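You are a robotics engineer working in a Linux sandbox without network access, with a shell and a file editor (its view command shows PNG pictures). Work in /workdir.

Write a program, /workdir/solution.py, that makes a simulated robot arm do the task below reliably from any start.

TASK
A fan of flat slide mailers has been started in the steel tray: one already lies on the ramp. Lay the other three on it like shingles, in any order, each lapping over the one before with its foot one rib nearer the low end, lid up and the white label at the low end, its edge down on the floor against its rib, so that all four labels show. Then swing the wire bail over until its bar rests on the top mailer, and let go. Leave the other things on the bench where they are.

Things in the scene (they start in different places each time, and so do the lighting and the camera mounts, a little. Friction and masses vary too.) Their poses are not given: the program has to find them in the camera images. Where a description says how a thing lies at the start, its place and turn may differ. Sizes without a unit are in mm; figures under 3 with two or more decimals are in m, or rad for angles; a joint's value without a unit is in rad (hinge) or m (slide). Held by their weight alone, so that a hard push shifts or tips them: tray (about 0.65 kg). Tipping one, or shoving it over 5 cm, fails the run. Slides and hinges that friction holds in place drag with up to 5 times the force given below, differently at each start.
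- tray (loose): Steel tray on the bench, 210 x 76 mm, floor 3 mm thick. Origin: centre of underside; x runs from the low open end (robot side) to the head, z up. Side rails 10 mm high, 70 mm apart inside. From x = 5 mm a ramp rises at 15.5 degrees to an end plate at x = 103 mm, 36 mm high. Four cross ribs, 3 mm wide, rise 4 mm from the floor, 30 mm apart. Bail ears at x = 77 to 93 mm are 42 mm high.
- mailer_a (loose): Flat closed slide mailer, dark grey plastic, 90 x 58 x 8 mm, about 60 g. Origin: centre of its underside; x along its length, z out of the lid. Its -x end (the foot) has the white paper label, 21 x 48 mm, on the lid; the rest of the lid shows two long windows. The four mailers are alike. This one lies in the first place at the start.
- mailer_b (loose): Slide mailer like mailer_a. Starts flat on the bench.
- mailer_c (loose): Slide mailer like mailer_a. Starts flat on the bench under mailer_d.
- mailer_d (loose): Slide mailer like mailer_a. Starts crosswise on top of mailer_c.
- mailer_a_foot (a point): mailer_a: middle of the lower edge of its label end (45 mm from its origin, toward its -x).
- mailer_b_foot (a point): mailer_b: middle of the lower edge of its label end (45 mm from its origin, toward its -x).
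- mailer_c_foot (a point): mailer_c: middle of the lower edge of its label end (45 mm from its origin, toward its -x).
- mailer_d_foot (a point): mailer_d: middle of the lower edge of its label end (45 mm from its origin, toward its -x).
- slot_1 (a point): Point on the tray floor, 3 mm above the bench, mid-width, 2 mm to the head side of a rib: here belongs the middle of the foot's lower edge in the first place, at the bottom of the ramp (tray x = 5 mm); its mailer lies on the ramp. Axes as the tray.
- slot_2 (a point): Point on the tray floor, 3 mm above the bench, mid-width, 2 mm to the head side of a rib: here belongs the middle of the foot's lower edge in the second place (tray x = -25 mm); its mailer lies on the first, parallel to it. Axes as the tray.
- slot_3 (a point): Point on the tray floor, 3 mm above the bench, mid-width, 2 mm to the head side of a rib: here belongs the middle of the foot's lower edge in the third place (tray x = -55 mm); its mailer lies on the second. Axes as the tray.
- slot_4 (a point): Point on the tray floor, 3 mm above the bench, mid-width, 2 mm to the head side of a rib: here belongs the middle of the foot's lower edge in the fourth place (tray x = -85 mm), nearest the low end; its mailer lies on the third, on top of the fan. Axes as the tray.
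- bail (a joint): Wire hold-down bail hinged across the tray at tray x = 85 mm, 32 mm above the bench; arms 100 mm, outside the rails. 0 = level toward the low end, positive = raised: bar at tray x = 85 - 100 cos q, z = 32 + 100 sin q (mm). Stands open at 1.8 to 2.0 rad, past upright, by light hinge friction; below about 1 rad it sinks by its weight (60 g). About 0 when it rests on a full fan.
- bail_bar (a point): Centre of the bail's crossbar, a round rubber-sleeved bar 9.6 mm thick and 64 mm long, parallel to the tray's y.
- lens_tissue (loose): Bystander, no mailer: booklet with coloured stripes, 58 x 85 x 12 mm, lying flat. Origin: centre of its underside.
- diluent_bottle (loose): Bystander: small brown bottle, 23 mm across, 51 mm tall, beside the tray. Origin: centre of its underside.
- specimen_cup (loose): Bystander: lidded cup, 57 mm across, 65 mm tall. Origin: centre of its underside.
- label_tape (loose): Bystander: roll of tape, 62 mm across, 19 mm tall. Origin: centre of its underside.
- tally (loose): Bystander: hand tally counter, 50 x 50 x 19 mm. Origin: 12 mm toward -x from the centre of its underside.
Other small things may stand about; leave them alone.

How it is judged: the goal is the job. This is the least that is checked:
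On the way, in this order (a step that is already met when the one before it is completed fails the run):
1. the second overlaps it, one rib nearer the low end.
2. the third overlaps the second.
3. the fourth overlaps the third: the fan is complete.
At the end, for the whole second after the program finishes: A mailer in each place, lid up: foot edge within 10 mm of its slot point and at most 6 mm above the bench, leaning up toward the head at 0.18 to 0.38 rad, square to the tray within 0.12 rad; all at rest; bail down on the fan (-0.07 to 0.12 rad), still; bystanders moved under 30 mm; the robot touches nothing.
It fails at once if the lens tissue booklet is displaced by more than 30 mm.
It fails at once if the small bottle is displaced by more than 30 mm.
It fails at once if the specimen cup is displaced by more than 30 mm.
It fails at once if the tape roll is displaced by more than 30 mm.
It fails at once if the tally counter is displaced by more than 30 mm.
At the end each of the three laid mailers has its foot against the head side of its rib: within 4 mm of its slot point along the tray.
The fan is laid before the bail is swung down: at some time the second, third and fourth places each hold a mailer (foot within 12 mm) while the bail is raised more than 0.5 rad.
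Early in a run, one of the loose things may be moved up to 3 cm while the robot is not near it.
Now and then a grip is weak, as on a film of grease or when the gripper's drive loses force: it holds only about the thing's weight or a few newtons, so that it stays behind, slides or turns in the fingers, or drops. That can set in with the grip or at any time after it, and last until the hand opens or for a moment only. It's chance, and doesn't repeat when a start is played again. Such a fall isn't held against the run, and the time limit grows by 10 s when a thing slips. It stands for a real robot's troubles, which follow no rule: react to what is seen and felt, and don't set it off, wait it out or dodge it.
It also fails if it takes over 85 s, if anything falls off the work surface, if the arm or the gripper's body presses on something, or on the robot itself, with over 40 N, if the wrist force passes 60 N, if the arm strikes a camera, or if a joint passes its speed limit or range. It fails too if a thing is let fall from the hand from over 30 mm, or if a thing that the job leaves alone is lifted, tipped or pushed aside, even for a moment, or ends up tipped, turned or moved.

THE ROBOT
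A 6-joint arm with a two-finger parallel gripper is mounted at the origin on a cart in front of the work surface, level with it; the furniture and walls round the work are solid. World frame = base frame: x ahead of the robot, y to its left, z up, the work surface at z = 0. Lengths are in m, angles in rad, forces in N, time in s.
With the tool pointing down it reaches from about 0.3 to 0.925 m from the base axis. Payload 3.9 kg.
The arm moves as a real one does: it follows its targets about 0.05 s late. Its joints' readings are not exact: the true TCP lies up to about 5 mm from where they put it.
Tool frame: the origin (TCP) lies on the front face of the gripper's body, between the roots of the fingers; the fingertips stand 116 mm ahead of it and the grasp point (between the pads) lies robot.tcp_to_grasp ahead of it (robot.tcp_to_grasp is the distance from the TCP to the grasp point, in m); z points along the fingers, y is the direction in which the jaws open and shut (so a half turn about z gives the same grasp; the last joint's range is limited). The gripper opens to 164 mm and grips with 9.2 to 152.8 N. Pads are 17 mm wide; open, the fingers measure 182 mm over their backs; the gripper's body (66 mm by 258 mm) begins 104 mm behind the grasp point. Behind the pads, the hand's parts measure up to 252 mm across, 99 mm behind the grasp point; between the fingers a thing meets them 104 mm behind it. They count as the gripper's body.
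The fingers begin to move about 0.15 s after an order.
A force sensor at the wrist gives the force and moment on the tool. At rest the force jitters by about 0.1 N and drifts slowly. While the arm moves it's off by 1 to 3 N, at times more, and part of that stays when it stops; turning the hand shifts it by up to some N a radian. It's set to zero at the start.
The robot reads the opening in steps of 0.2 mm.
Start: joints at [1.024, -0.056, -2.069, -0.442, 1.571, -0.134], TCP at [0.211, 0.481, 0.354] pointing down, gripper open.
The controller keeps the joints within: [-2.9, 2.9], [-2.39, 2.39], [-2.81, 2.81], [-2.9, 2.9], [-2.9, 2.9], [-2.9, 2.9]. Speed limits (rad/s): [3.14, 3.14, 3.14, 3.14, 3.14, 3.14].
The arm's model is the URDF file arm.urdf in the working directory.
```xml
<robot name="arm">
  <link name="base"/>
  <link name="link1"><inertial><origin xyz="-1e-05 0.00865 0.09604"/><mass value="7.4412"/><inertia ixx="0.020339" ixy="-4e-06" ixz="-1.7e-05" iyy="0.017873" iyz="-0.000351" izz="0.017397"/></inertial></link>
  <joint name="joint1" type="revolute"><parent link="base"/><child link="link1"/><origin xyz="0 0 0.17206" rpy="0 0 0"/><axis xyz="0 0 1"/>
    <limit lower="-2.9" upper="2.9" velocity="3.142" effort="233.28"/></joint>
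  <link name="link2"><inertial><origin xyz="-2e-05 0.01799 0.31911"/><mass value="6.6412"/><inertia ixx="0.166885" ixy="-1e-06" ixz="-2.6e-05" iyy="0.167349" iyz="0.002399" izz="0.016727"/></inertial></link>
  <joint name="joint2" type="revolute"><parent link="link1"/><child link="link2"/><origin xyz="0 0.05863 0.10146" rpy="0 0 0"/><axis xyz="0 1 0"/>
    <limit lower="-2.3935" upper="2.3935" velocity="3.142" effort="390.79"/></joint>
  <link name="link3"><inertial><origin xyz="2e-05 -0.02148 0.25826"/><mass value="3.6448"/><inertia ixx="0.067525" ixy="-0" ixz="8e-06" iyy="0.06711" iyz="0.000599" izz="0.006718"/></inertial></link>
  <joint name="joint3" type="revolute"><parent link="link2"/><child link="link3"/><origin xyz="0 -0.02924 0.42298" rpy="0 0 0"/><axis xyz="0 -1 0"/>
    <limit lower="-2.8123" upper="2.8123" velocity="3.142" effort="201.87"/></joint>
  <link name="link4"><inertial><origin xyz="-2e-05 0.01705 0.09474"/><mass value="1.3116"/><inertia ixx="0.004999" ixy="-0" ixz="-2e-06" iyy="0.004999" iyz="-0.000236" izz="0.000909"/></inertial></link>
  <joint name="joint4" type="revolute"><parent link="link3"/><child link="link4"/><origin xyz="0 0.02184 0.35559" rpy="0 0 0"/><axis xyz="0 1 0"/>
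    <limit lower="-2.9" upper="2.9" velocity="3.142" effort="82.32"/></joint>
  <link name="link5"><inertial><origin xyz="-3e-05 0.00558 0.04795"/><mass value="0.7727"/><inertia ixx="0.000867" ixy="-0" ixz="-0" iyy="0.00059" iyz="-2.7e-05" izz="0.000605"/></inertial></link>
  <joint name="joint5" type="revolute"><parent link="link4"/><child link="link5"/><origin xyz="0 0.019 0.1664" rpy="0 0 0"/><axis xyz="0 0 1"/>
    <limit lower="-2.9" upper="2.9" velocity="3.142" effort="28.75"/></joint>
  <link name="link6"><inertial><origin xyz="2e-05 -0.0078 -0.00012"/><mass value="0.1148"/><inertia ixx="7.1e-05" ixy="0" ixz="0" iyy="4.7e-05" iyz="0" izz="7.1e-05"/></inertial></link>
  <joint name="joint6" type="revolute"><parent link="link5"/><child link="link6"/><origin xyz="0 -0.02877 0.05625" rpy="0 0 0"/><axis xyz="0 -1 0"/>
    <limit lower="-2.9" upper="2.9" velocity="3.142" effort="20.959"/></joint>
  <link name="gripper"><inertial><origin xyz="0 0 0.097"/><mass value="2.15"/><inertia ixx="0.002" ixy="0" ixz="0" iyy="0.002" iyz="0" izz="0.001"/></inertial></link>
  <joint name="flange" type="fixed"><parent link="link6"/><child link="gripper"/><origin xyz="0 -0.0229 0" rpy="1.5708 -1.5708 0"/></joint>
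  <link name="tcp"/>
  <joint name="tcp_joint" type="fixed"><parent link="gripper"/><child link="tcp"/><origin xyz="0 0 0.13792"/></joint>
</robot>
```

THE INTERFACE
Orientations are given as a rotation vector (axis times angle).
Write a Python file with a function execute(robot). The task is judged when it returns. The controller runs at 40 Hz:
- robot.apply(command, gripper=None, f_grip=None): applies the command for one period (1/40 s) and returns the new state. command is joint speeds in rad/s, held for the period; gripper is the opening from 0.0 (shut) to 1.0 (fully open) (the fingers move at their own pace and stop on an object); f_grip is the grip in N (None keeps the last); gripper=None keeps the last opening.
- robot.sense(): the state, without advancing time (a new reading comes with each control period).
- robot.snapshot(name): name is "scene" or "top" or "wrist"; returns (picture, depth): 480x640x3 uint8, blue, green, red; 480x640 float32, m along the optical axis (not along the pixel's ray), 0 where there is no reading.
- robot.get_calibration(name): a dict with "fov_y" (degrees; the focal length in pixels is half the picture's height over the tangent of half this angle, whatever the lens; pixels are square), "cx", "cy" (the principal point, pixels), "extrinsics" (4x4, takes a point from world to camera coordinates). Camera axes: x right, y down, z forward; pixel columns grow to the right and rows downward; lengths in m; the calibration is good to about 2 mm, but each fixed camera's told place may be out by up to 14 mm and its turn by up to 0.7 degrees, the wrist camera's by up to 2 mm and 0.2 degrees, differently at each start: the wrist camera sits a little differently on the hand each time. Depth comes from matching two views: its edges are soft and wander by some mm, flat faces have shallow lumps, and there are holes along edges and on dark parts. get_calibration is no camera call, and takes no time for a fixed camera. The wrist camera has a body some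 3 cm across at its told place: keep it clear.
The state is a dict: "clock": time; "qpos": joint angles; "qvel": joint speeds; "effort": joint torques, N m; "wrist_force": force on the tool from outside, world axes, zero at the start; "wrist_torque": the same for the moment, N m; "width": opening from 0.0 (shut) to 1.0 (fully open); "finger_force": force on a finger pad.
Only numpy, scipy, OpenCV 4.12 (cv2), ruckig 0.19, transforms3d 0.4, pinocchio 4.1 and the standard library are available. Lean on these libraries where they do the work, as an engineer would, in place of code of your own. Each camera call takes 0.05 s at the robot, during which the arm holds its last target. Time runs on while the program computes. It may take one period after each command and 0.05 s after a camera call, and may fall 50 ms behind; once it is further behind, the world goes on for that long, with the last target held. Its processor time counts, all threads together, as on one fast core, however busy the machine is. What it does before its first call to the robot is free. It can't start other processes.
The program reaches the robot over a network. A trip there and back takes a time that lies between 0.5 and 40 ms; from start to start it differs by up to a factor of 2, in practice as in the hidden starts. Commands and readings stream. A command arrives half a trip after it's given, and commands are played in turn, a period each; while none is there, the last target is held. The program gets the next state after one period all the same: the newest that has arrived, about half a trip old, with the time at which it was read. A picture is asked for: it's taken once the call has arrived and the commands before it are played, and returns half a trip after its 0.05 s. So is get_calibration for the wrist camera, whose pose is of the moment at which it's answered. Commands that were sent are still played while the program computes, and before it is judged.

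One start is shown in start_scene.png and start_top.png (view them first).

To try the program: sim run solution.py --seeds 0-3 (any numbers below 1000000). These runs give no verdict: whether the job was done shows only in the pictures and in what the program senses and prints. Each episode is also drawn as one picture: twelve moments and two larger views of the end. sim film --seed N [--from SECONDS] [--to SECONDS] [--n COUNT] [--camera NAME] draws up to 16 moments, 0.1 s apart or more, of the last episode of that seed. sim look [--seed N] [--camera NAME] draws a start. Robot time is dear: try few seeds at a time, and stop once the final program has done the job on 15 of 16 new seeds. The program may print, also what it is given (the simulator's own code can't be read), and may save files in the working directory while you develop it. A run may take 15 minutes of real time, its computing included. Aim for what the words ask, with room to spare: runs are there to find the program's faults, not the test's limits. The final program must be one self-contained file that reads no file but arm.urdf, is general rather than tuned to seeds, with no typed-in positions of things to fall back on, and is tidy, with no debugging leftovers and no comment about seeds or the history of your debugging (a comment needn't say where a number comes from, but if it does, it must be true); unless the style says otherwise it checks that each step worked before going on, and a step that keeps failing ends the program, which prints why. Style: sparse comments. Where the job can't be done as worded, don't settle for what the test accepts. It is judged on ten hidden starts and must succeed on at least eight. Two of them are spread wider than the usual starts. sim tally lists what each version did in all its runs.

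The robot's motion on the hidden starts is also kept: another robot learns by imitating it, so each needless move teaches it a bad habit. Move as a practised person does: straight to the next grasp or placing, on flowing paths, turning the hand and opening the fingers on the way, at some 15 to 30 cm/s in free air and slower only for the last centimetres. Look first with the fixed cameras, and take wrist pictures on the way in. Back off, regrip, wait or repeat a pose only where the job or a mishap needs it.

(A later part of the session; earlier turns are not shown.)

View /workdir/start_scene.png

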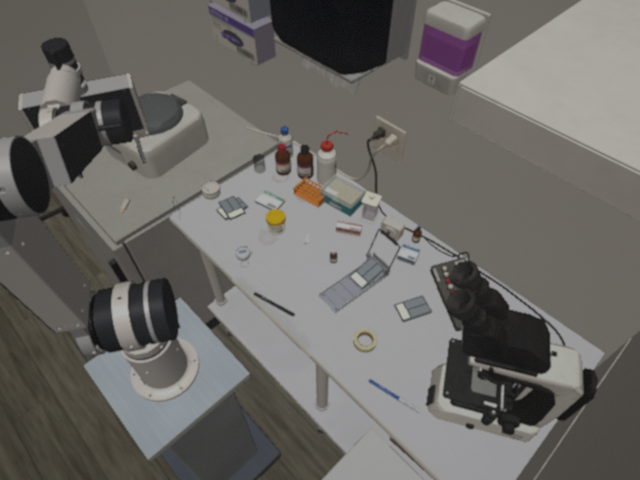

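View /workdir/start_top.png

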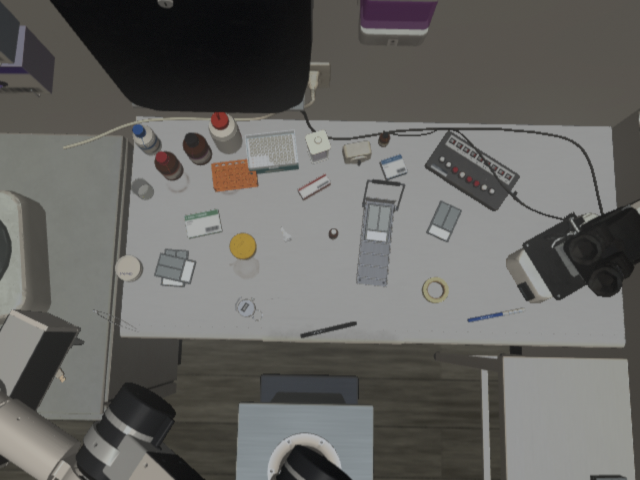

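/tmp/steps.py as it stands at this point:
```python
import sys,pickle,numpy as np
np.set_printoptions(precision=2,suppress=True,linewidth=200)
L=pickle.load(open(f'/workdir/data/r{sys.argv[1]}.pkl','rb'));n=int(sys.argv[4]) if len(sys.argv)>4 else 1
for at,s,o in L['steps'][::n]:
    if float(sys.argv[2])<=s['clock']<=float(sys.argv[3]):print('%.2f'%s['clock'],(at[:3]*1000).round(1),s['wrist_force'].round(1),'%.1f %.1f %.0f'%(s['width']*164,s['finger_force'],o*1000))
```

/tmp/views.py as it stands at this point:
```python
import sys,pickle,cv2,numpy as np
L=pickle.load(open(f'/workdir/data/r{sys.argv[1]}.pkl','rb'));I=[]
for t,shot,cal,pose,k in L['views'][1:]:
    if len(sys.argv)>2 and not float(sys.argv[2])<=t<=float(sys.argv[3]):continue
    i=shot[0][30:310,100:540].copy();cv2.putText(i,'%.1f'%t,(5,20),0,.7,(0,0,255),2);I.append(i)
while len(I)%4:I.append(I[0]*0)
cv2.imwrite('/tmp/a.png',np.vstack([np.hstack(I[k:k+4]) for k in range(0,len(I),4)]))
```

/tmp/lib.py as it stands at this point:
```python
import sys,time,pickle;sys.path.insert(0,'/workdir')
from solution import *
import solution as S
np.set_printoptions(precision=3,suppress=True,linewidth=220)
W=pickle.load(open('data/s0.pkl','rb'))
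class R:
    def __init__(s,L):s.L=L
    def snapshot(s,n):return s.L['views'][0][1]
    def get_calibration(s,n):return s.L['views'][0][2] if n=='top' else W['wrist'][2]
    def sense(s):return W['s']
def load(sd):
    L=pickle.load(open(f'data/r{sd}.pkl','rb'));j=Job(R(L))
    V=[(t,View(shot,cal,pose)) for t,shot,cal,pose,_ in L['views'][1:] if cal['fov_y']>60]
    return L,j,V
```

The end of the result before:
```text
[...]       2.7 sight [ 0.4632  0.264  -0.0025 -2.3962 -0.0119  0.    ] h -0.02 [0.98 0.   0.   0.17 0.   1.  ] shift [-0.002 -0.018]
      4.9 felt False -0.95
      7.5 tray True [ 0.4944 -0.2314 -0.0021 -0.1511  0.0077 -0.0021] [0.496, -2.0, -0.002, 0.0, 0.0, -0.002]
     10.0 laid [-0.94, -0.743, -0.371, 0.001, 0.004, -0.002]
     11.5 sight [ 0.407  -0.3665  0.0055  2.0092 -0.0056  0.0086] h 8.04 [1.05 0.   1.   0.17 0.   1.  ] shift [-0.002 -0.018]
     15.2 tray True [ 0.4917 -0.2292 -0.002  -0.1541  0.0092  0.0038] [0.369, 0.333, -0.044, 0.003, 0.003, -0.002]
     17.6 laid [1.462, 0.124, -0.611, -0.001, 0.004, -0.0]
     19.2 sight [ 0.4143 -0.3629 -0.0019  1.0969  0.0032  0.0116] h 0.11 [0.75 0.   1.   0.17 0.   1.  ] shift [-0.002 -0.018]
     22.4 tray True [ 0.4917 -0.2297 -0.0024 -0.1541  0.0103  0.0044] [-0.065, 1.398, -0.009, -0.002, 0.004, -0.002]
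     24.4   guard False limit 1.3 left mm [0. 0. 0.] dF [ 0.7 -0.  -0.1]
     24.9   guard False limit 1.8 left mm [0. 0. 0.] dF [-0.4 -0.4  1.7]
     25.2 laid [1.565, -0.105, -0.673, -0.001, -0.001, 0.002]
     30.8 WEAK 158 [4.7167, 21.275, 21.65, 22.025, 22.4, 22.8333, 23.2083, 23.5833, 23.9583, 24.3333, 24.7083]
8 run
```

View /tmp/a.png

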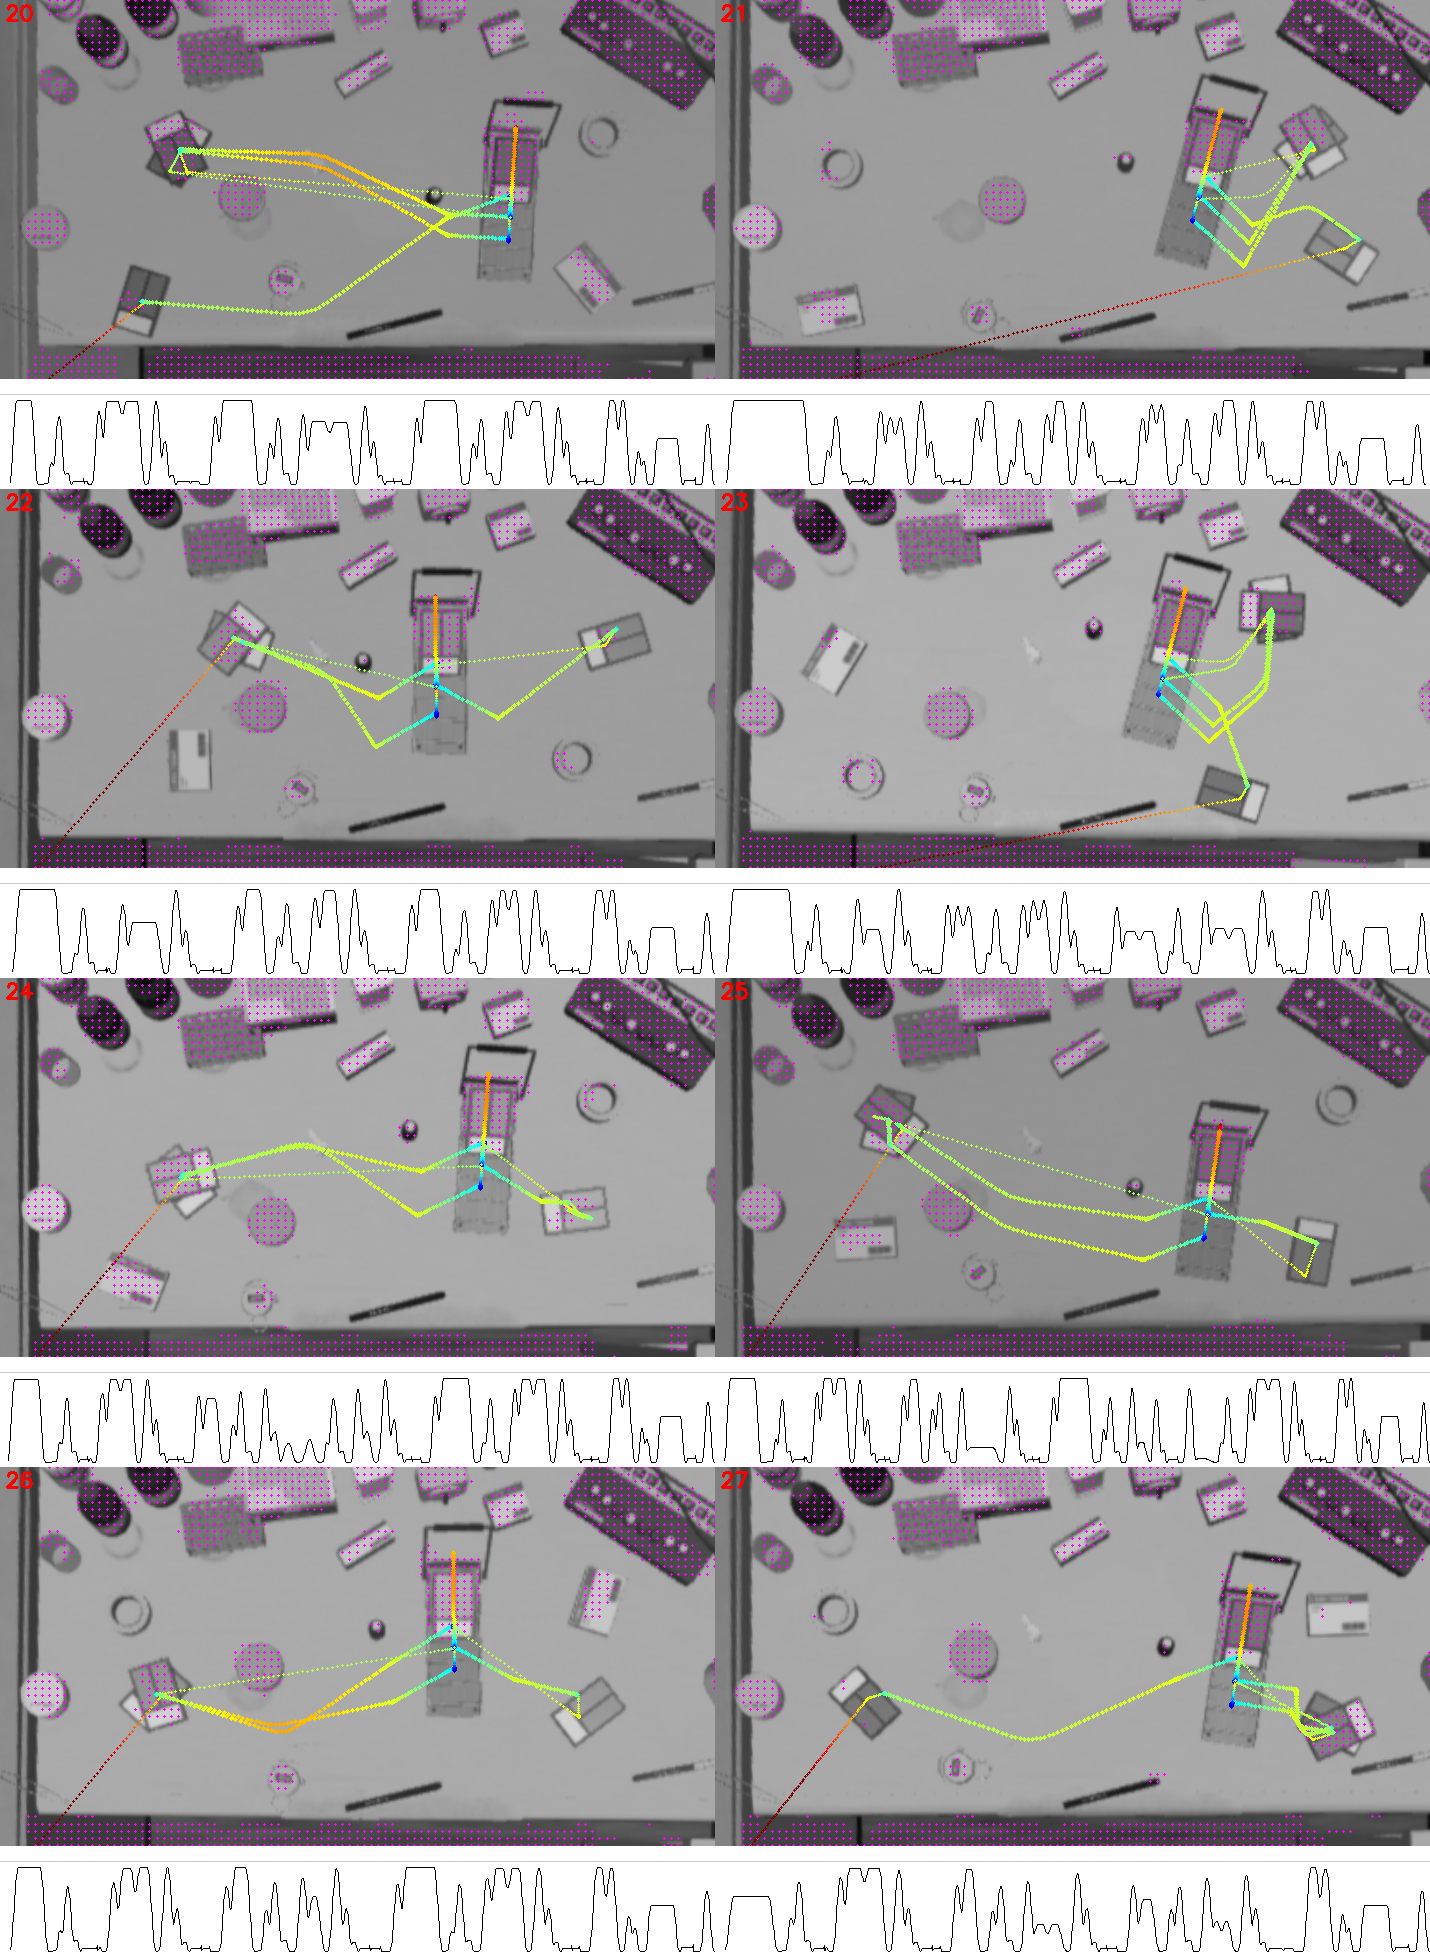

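```bash
cd /workdir; grep -E 'ran|done|stopped|place |bail|Error|fan' /tmp/out.txt; python3 /tmp/steps.py 24 12.2 13.6 2; python3 /tmp/steps.py 21 16.5 17.5;  python3 /tmp/steps.py 27 23.5 25.1 2; python3 /tmp/views.py 25 0 28; cp /tmp/a.png /tmp/b.png; python3 /tmp/views.py 27 22 40;  python3 -c "
import cv2,numpy as np;cv2.imwrite('/tmp/a.png',np.vstack([cv2.imread('/tmp/b.png'),cv2.imread('/tmp/a.png')]))"
```

View /tmp/a.png

```text
seed 20: ran (34.85 s, 1.22 s of it while the program computed)
     29.4 bail [1.4161 1.868 ]
     33.2 bail [0.9984 0.026 ]
    done: the fan is laid and the bail is down
     33.2 fan [None, None, [-0.548, -1.928, 0.197, -0.014]]
seed 21: ran (31.27 s, 1.02 s of it while the program computed)
     25.9 bail [1.0935 1.922 ]
     29.8 bail [1.4041 0.044 ]
    done: the fan is laid and the bail is down
     29.8 fan [None, None, [-0.449, 0.025, -0.146, 0.01]]
seed 22: ran (31.64 s, 0.98 s of it while the program computed)
     26.2 bail [1.4831 1.874 ]
     30.1 bail [1.4954 0.056 ]
    done: the fan is laid and the bail is down
     30.1 fan [None, None, [-1.081, -0.867, 0.638, 0.01]]
seed 23: ran (32.02 s, 0.87 s of it while the program computed)
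     26.5 bail [1.1102 1.922 ]
     30.5 bail [1.5048 0.05  ]
    done: the fan is laid and the bail is down
     30.5 fan [None, None, [-0.71, 1.003, 0.552, 0.017]]
seed 24: ran (35.81 s, 1.12 s of it while the program computed)
    place 3: the grip slipped
     30.6 bail [1.4715 1.904 ]
     34.4 bail [1.6819 0.056 ]
    done: the fan is laid and the bail is down
     34.4 fan [None, None, [-0.367, -0.49, 0.09, 0.023]]
seed 25: ran (39.93 s, 1.52 s of it while the program computed)
     34.5 bail [1.1697 1.79  ]
     38.3 bail [1.5575 0.038 ]
    done: the fan is laid and the bail is down
     38.3 fan [None, None, [0.152, -0.928, -0.015, 0.021]]
seed 26: ran (31.89 s, 0.92 s of it while the program computed)
     26.4 bail [0.8063 1.952 ]
     30.3 bail [1.7287 0.044 ]
    done: the fan is laid and the bail is down
     30.3 fan [None, None, [-0.292, -0.876, 0.87, -0.004]]
seed 27: ran (32.18 s, 0.86 s of it while the program computed)
     26.7 bail [1.8429 1.982 ]
     30.8 bail [1.4348 0.038 ]
    done: the fan is laid and the bail is down
     30.8 fan [None, None, [-1.885, -0.6, 0.237, 0.003]]
12.23 [ 443.3 -328.5   -1.2] [-0.1  0.1 -0.4] 73.4 0.0 0
12.28 [ 443.3 -328.5   -1.2] [ 0.1 -0.1  0.2] 68.9 0.0 0
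12.33 [ 443.3 -328.5   -1.2] [-0.  0.  0.] 62.5 0.0 0
12.38 [ 443.3 -328.5   -1.2] [0.1 0.  0.2] 57.5 25.0 0
12.43 [ 443.3 -328.5   -1.2] [0.  0.2 0.1] 57.5 25.0 0
12.48 [ 443.3 -328.5   -0.6] [0.2 0.1 0.1] 57.5 25.0 0
12.53 [ 443.3 -328.5    1.6] [ 0.4 -0.3 -1.7] 57.5 25.0 0
12.58 [ 443.3 -328.5    6.3] [ 0.5 -0.2 -2.7] 57.5 25.0 0
12.63 [ 443.3 -328.5   13.9] [-1.2  1.1 -3.1] 57.5 25.0 0
12.68 [ 443.3 -328.5   24. ] [-1.  -0.3 -2.8] 57.5 25.0 0
12.73 [ 443.3 -328.5   35.8] [-0.6 -0.1 -2.1] 57.5 25.0 0
12.78 [ 443.3 -328.5   48. ] [ 0.1 -0.3 -1.7] 57.5 25.0 0
12.83 [ 443.3 -328.4   59.8] [ 0.6 -0.3 -0.6] 57.5 25.0 0
12.88 [ 443.4 -328.1   70. ] [-1.1  0.9  0.6] 57.5 25.0 0
12.93 [ 443.7 -327.1   77.7] [-0.9  0.6  1.3] 57.5 25.0 0
12.98 [ 444.3 -325.4   82.6] [-0.8 -0.3  0.9] 57.5 25.0 0
13.03 [ 445.2 -322.8   85.1] [ 0.7 -1.1  0.6] 57.5 25.0 0
13.08 [ 446.4 -319.3   86.1] [-0.3 -1.3  2.1] 57.7 12.2 0
13.13 [ 447.8 -315.2   86.6] [-0.4 -1.1 -0.4] 57.7 8.5 0
13.18 [ 449.4 -310.6   87.2] [ 0.5  0.1 -0.5] 57.7 8.1 0
13.23 [ 451.  -305.9   87.7] [ 1.4  0.4 -0.9] 57.5 7.9 0
13.28 [ 452.5 -301.4   88.3] [ 0.3 -0.1  1.2] 45.6 0.0 73
13.33 [ 453.7 -298.    88.7] [ 0.3  0.2 -0.9] 30.9 0.0 73
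13.38 [ 454.5 -295.7   89. ] [-0.   1.6 -0.2] 15.9 0.0 73
13.43 [ 454.9 -294.4   89.1] [ 0.1  0.8 -0. ] 8.5 0.0 73
13.48 [ 455.  -294.1   89.2] [0.5 0.7 0.1] 12.9 0.0 74
13.53 [ 454.9 -294.2   89.2] [-0.3  0.7 -0.4] 19.4 0.0 74
13.58 [ 454.8 -294.6   89.2] [-0.7  0.1 -0.2] 26.4 0.0 74
16.50 [ 504.9 -177.9   15. ] [ 0.3 -0.1 -0.7] 57.5 25.0 0
16.52 [ 504.6 -177.8   14.9] [ 0.3 -0.1 -0.6] 57.5 25.0 0
16.55 [ 504.4 -177.8   14.9] [ 0.1 -0.4 -0.7] 57.5 25.0 0
16.57 [ 504.2 -177.7   14.9] [ 0.4 -0.6 -0.6] 57.5 25.0 0
16.60 [ 503.9 -177.7   14.8] [ 0.3 -0.3 -0.7] 57.5 25.0 0
16.62 [ 503.7 -177.6   14.8] [ 0.  -0.  -0.3] 57.5 25.0 0
16.65 [ 503.4 -177.5   14.8] [ 0.  -0.  -0.5] 57.5 25.0 0
16.68 [ 503.2 -177.5   14.7] [ 0.5 -0.1 -0.5] 57.5 25.0 0
16.70 [ 503.  -177.4   14.7] [ 0.5 -0.5 -0.4] 57.5 25.0 0
16.73 [ 502.7 -177.3   14.7] [ 0.3 -0.3 -0.4] 57.5 25.0 0
16.75 [ 502.5 -177.3   14.6] [ 0.4 -0.3 -0.4] 57.5 25.0 0
16.77 [ 502.3 -177.2   14.6] [ 1.6 -0.5  0. ] 57.5 25.0 0
16.80 [ 502.  -177.2   14.6] [ 1.5 -0.3  0.2] 57.5 25.0 0
16.82 [ 501.8 -177.1   14.5] [ 1.7 -0.3  0.1] 57.5 25.0 0
16.85 [ 501.5 -177.    14.5] [ 1.5 -0.4  0.4] 57.5 25.0 0
16.88 [ 501.3 -177.    14.5] [ 1.5 -0.4  0.2] 57.5 25.0 0
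16.90 [ 501.1 -176.9   14.4] [ 1.7 -0.5 -0.2] 57.5 25.0 0
16.93 [ 500.8 -176.9   14.4] [ 1.7 -0.3  0. ] 57.5 25.0 0
16.95 [ 500.6 -176.8   14.4] [ 1.7 -0.4  0. ] 57.5 25.0 0
16.98 [ 500.4 -176.7   14.4] [ 1.9 -0.4  0.2] 57.5 25.0 0
17.00 [ 500.8 -176.9   14.4] [1.1 0.2 0.1] 57.5 25.0 0
17.02 [ 500.8 -176.9   14.4] [ 1.2  0.5 -0.5] 57.5 25.0 0
17.05 [ 500.9 -176.9   14.3] [ 0.9  0.2 -0.3] 57.5 25.0 0
17.07 [ 500.9 -176.9   14.1] [ 2.1 -0.3  0.7] 57.5 25.0 0
17.10 [ 501.  -176.9   13.9] [ 2.1 -0.2  0.5] 57.5 25.0 0
17.12 [ 501.  -176.9   13.7] [ 2.  -0.6  0.4] 57.5 25.0 0
17.15 [ 501.1 -176.9   13.5] [ 1.8 -0.4  0.4] 57.5 25.0 0
17.18 [ 501.1 -176.9   13.3] [ 1.6 -0.3  0.1] 57.5 25.0 0
17.20 [ 501.2 -176.9   13.1] [0.2 0.1 2.5] 57.5 25.0 0
17.23 [ 501.1 -176.9   13.5] [-1.   1.   5.4] 57.5 25.0 0
17.25 [ 501.1 -176.9   13.5] [-0.7  0.4  4.1] 57.5 25.0 73
17.27 [ 501.1 -176.9   13.5] [-0.5  0.3  3.3] 57.5 25.0 73
17.30 [ 501.1 -176.9   13.5] [-0.9  0.5  3.3] 57.5 25.0 73
17.32 [ 501.1 -176.9   13.5] [-0.8  0.3  2.8] 57.5 25.0 73
17.35 [ 501.1 -176.9   13.5] [-0.7  0.3  2.1] 57.5 25.0 73
17.38 [ 501.1 -176.9   13.5] [-0.5  0.5  1.8] 57.5 25.0 73
17.40 [ 501.1 -176.9   13.5] [ 0.4 -0.1  0.2] 58.5 0.0 73
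17.43 [ 501.1 -176.9   13.5] [0.3 0.1 0.1] 60.7 0.0 73
17.45 [ 501.1 -176.9   13.5] [ 0.3 -0.   0.1] 63.5 0.0 73
17.48 [ 501.1 -176.9   13.5] [0.4 0.1 0.1] 66.7 0.0 73
17.50 [ 501.1 -176.9   13.5] [0.5 0.1 0.1] 69.4 0.0 73
23.51 [ 450.4 -224.1   21.2] [-0.4  0.5 -1.1] 57.7 8.5 0
23.56 [ 450.4 -224.1   19.8] [-0.5  0.6 -0. ] 57.7 8.5 0
23.61 [ 450.4 -224.1   18.3] [-0.5  0.9 -0.2] 57.7 8.5 0
23.66 [ 450.4 -224.1   17. ] [-0.2  0.5 -0.9] 57.7 8.5 0
23.71 [ 450.4 -224.1   16.4] [-0.9  0.8 -1. ] 57.7 8.5 0
23.76 [ 450.4 -224.1   16.4] [-0.4  0.8 -1.2] 57.7 8.5 0
23.81 [ 450.4 -224.1   16.4] [-0.3  0.7 -0.8] 57.7 8.5 0
23.86 [ 450.  -224.    16.4] [ 0.2  0.9 -0.8] 57.7 8.5 0
23.91 [ 449.5 -224.    16.3] [-0.1  0.5 -0.7] 57.7 8.5 0
23.96 [ 449.  -223.9   16.2] [-0.4  0.3 -0.6] 57.7 8.5 0
24.01 [ 448.6 -223.8   16.2] [-0.6  0.3 -0.5] 57.7 8.5 0
24.06 [ 448.1 -223.7   16.1] [-0.5  0.5 -0.5] 57.7 8.5 0
24.11 [ 447.6 -223.7   16. ] [-0.   0.6  0.1] 57.7 8.5 0
24.16 [ 447.1 -223.6   16. ] [-0.3  0.9  0. ] 57.7 8.5 0
24.21 [ 446.6 -223.5   15.9] [ 0.3  0.9 -0. ] 57.7 8.5 0
24.26 [ 446.1 -223.4   15.8] [0.5 0.8 0.2] 57.7 8.5 0
24.31 [ 445.7 -223.3   15.8] [0.3 1.  0.2] 57.7 8.5 0
24.36 [ 445.2 -223.3   15.7] [0.3 0.9 0.5] 57.7 8.5 0
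24.41 [ 444.8 -223.2   15.7] [ 0.4  0.9 -0.1] 57.7 8.5 0
24.46 [ 444.8 -223.2   15.6] [ 0.4  0.6 -0.1] 57.7 8.5 0
24.51 [ 444.9 -223.2   15.3] [ 0.5  0.7 -0.8] 57.7 8.5 0
24.56 [ 445.  -223.2   14.9] [-0.3  0.4 -0.2] 57.7 8.5 0
24.61 [ 445.1 -223.3   14.6] [-0.3  0.7 -0.2] 57.7 8.5 0
24.66 [ 445.2 -223.3   14.2] [-0.4  0.9  0.9] 57.5 8.5 0
24.71 [ 445.3 -223.3   13.8] [-0.2  0.9  0.8] 57.7 8.5 0
24.76 [ 445.4 -223.3   13.4] [-0.1  0.8  0.8] 57.7 8.5 0
24.81 [ 445.5 -223.3   13. ] [-0.3  0.6  1. ] 57.7 8.5 0
24.86 [ 445.6 -223.3   12.7] [-0.7  0.3  1.4] 57.7 8.5 0
24.91 [ 445.6 -223.3   12.7] [-0.7  0.4  0.9] 57.7 8.5 73
24.96 [ 445.6 -223.3   12.7] [-0.5  0.7  1.1] 57.7 8.5 73
25.01 [ 445.6 -223.3   12.7] [-0.6  1.1  1. ] 57.7 8.5 73
25.06 [ 445.6 -223.3   12.7] [-0.2  1.1  0.5] 58.2 0.0 73
```

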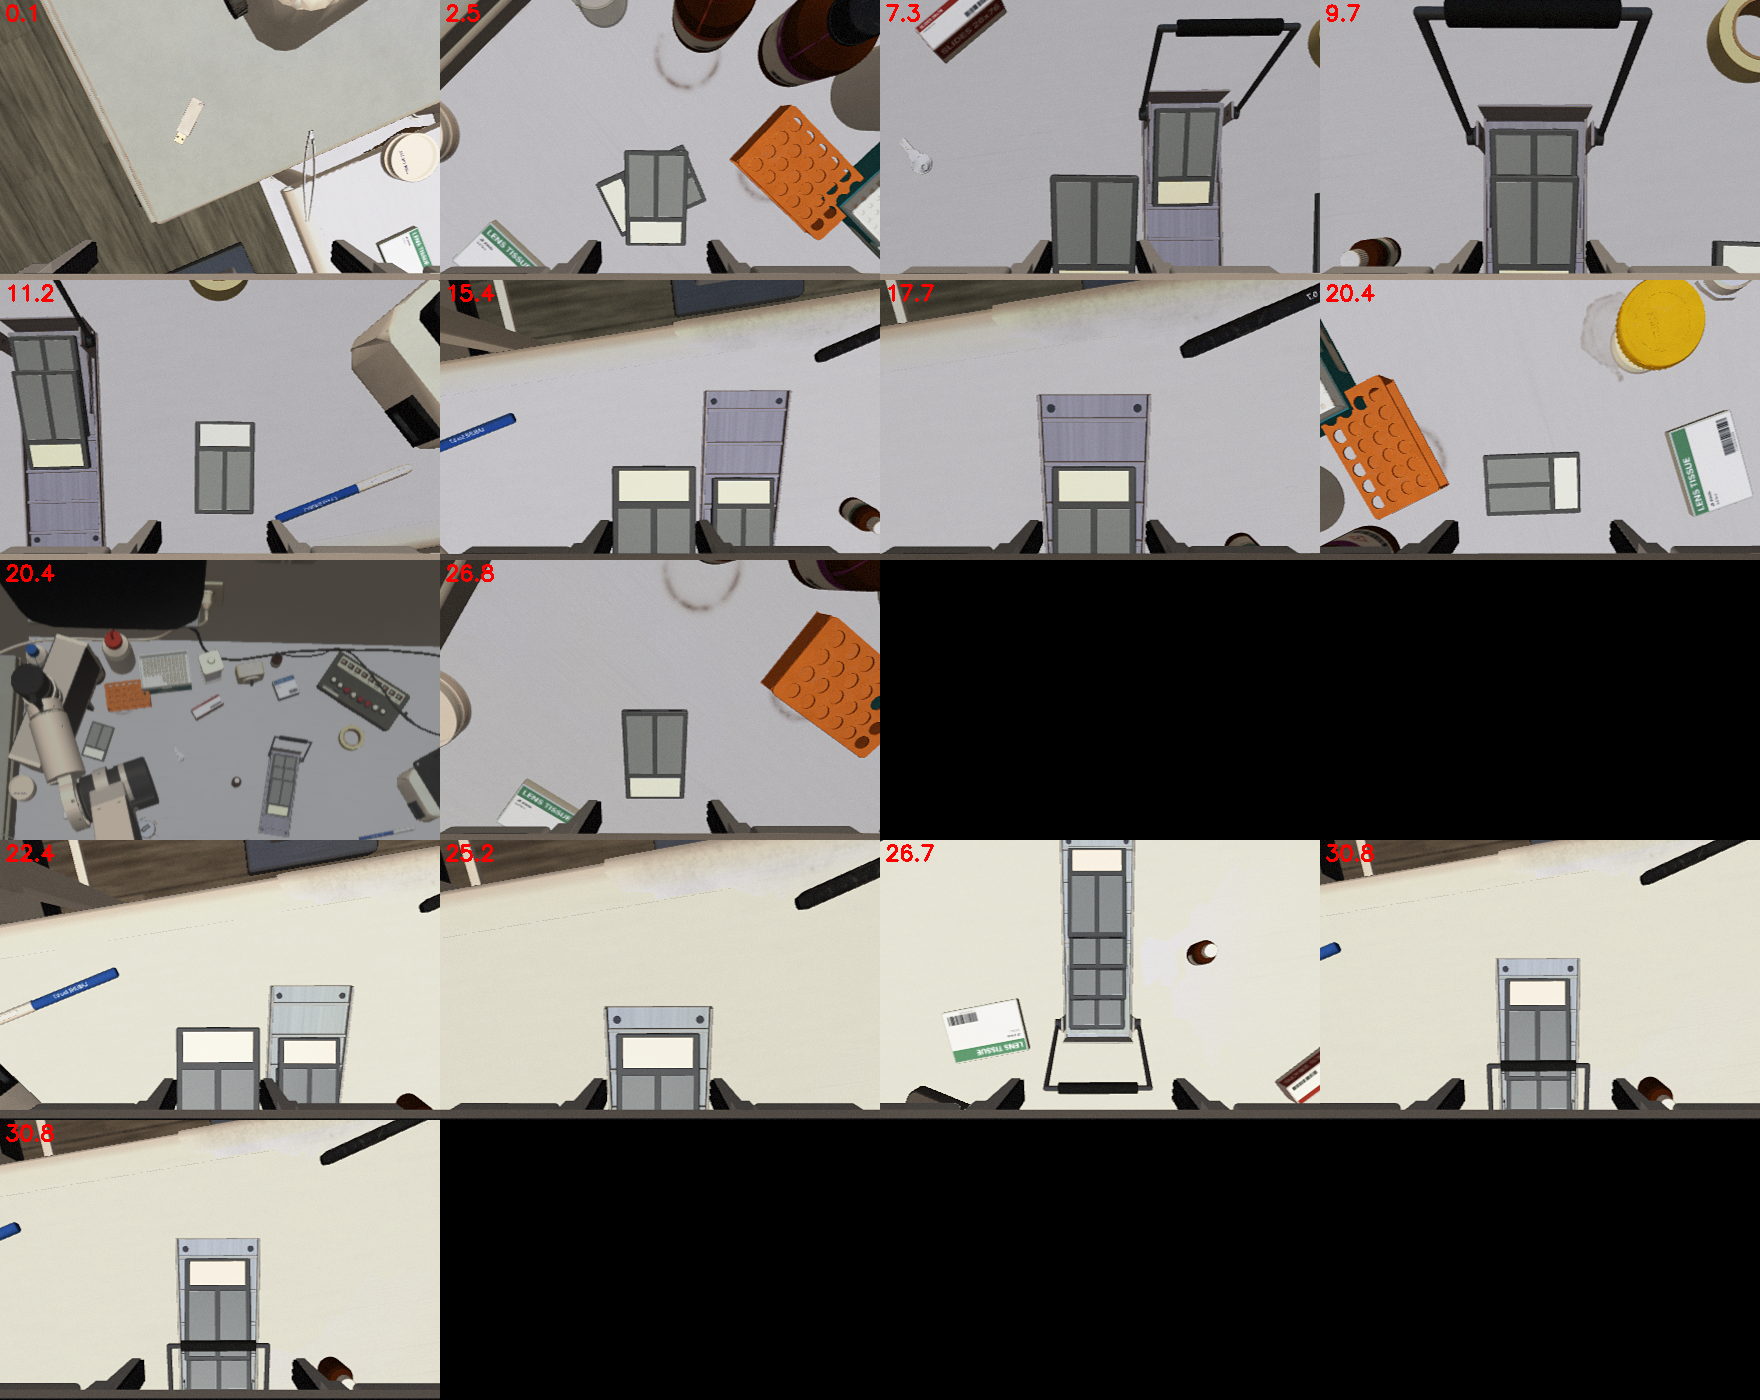

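```bash
cd /workdir; cat > /tmp/t8.py <<'E'
from lib import *
Job.align_top=lambda s,v:None
Arm.look=lambda s,settle=0:None
for sd,m in ((25,frame(.584,.2565,0,-.2632)),(25,frame(.58,.251,.007,.877)),(2,frame(.598,.316,0,1.768)),(12,frame(.403,-.402,0,-2.32))):
    L,j,V=load(sd);j.clutter+=misalignment(j.top,V[1][1]);print(sd)
    n=cKDTree(j.clutter).query(j.clutter,4)[0][:,3]
    for lean in (3,10):
      p=grasp_pose(m,Grasp(0,0,0,np.radians(lean),0,1))
      for H in (p,pick_viewpoint(p)):
        c=[clearance([H],HAND,q[None]) for q in j.clutter];k=np.argsort(c)[:4];print(lean,np.array(c)[k],j.clutter[k].tolist().__repr__()[:0],*j.clutter[k],n[k])
E
python3 /tmp/t8.py
```

```text
25
3 [0.033 0.035 0.038 0.039]  [0.676 0.234 0.42 ] [0.702 0.306 0.388] [0.689 0.354 0.079] [0.687 0.352 0.07 ] [0.052 0.063 0.014 0.015]
3 [0.014 0.018 0.02  0.02 ]  [0.657 0.268 0.484] [0.655 0.243 0.483] [0.666 0.277 0.486] [0.658 0.251 0.474] [0.019 0.016 0.019 0.016]
10 [0.027 0.028 0.03  0.03 ]  [0.689 0.351 0.093] [0.689 0.354 0.079] [0.689 0.35  0.078] [0.693 0.35  0.097] [0.014 0.014 0.014 0.014]
10 [-0.014 -0.013 -0.01  -0.009]  [0.671 0.227 0.431] [0.663 0.261 0.463] [0.66  0.225 0.464] [0.664 0.272 0.459] [0.042 0.016 0.024 0.013]
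25
3 [0.036 0.04  0.04  0.041]  [0.68  0.289 0.43 ] [0.676 0.234 0.42 ] [0.671 0.227 0.431] [0.754 0.209 0.09 ] [0.039 0.052 0.042 0.02 ]
3 [0.008 0.012 0.014 0.015]  [0.657 0.268 0.484] [0.663 0.261 0.463] [0.661 0.257 0.468] [0.658 0.251 0.474] [0.019 0.016 0.018 0.016]
10 [0.013 0.032 0.032 0.035]  [0.702 0.306 0.388] [0.754 0.209 0.09 ] [0.758 0.214 0.119] [0.755 0.217 0.101] [0.063 0.02  0.014 0.019]
10 [0.004 0.004 0.006 0.006]  [0.657 0.268 0.484] [0.666 0.277 0.486] [0.666 0.276 0.47 ] [0.664 0.272 0.459] [0.019 0.019 0.016 0.013]
2
3 [0.002 0.004 0.007 0.01 ]  [0.708 0.345 0.111] [0.709 0.355 0.107] [0.7   0.342 0.106] [0.701 0.338 0.103] [0.013 0.013 0.01  0.013]
3 [0.022 0.031 0.044 0.049]  [0.661 0.27  0.501] [0.658 0.268 0.516] [0.655 0.247 0.504] [0.652 0.242 0.519] [0.034 0.024 0.022 0.016]
10 [0.004 0.005 0.009 0.012]  [0.708 0.345 0.111] [0.709 0.355 0.107] [0.7   0.342 0.106] [0.701 0.338 0.103] [0.013 0.013 0.01  0.013]
10 [0.075 0.075 0.077 0.082]  [0.792 0.385 0.375] [0.792 0.385 0.315] [0.769 0.39  0.12 ] [0.661 0.27  0.501] [0.127 0.128 0.014 0.034]
12
3 [-0.008 -0.004 -0.004 -0.003]  [ 0.468 -0.509  0.221] [ 0.476 -0.506  0.219] [ 0.461 -0.505  0.241] [ 0.481 -0.503  0.134] [0.021 0.024 0.017 0.015]
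3 [-0.019 -0.012 -0.009 -0.009]  [ 0.468 -0.48   0.293] [ 0.467 -0.487  0.276] [ 0.48  -0.496  0.306] [ 0.48  -0.496  0.246] [0.027 0.023 0.022 0.022]
10 [-0.01  -0.008 -0.005 -0.004]  [ 0.458 -0.512  0.233] [ 0.468 -0.509  0.221] [ 0.458 -0.525  0.21 ] [ 0.461 -0.505  0.241] [0.016 0.021 0.028 0.017]
10 [-0.02  -0.019 -0.019 -0.019]  [ 0.467 -0.487  0.276] [ 0.451 -0.511  0.313] [ 0.467 -0.496  0.314] [ 0.467 -0.496  0.254] [0.023 0.016 0.022 0.022]
```

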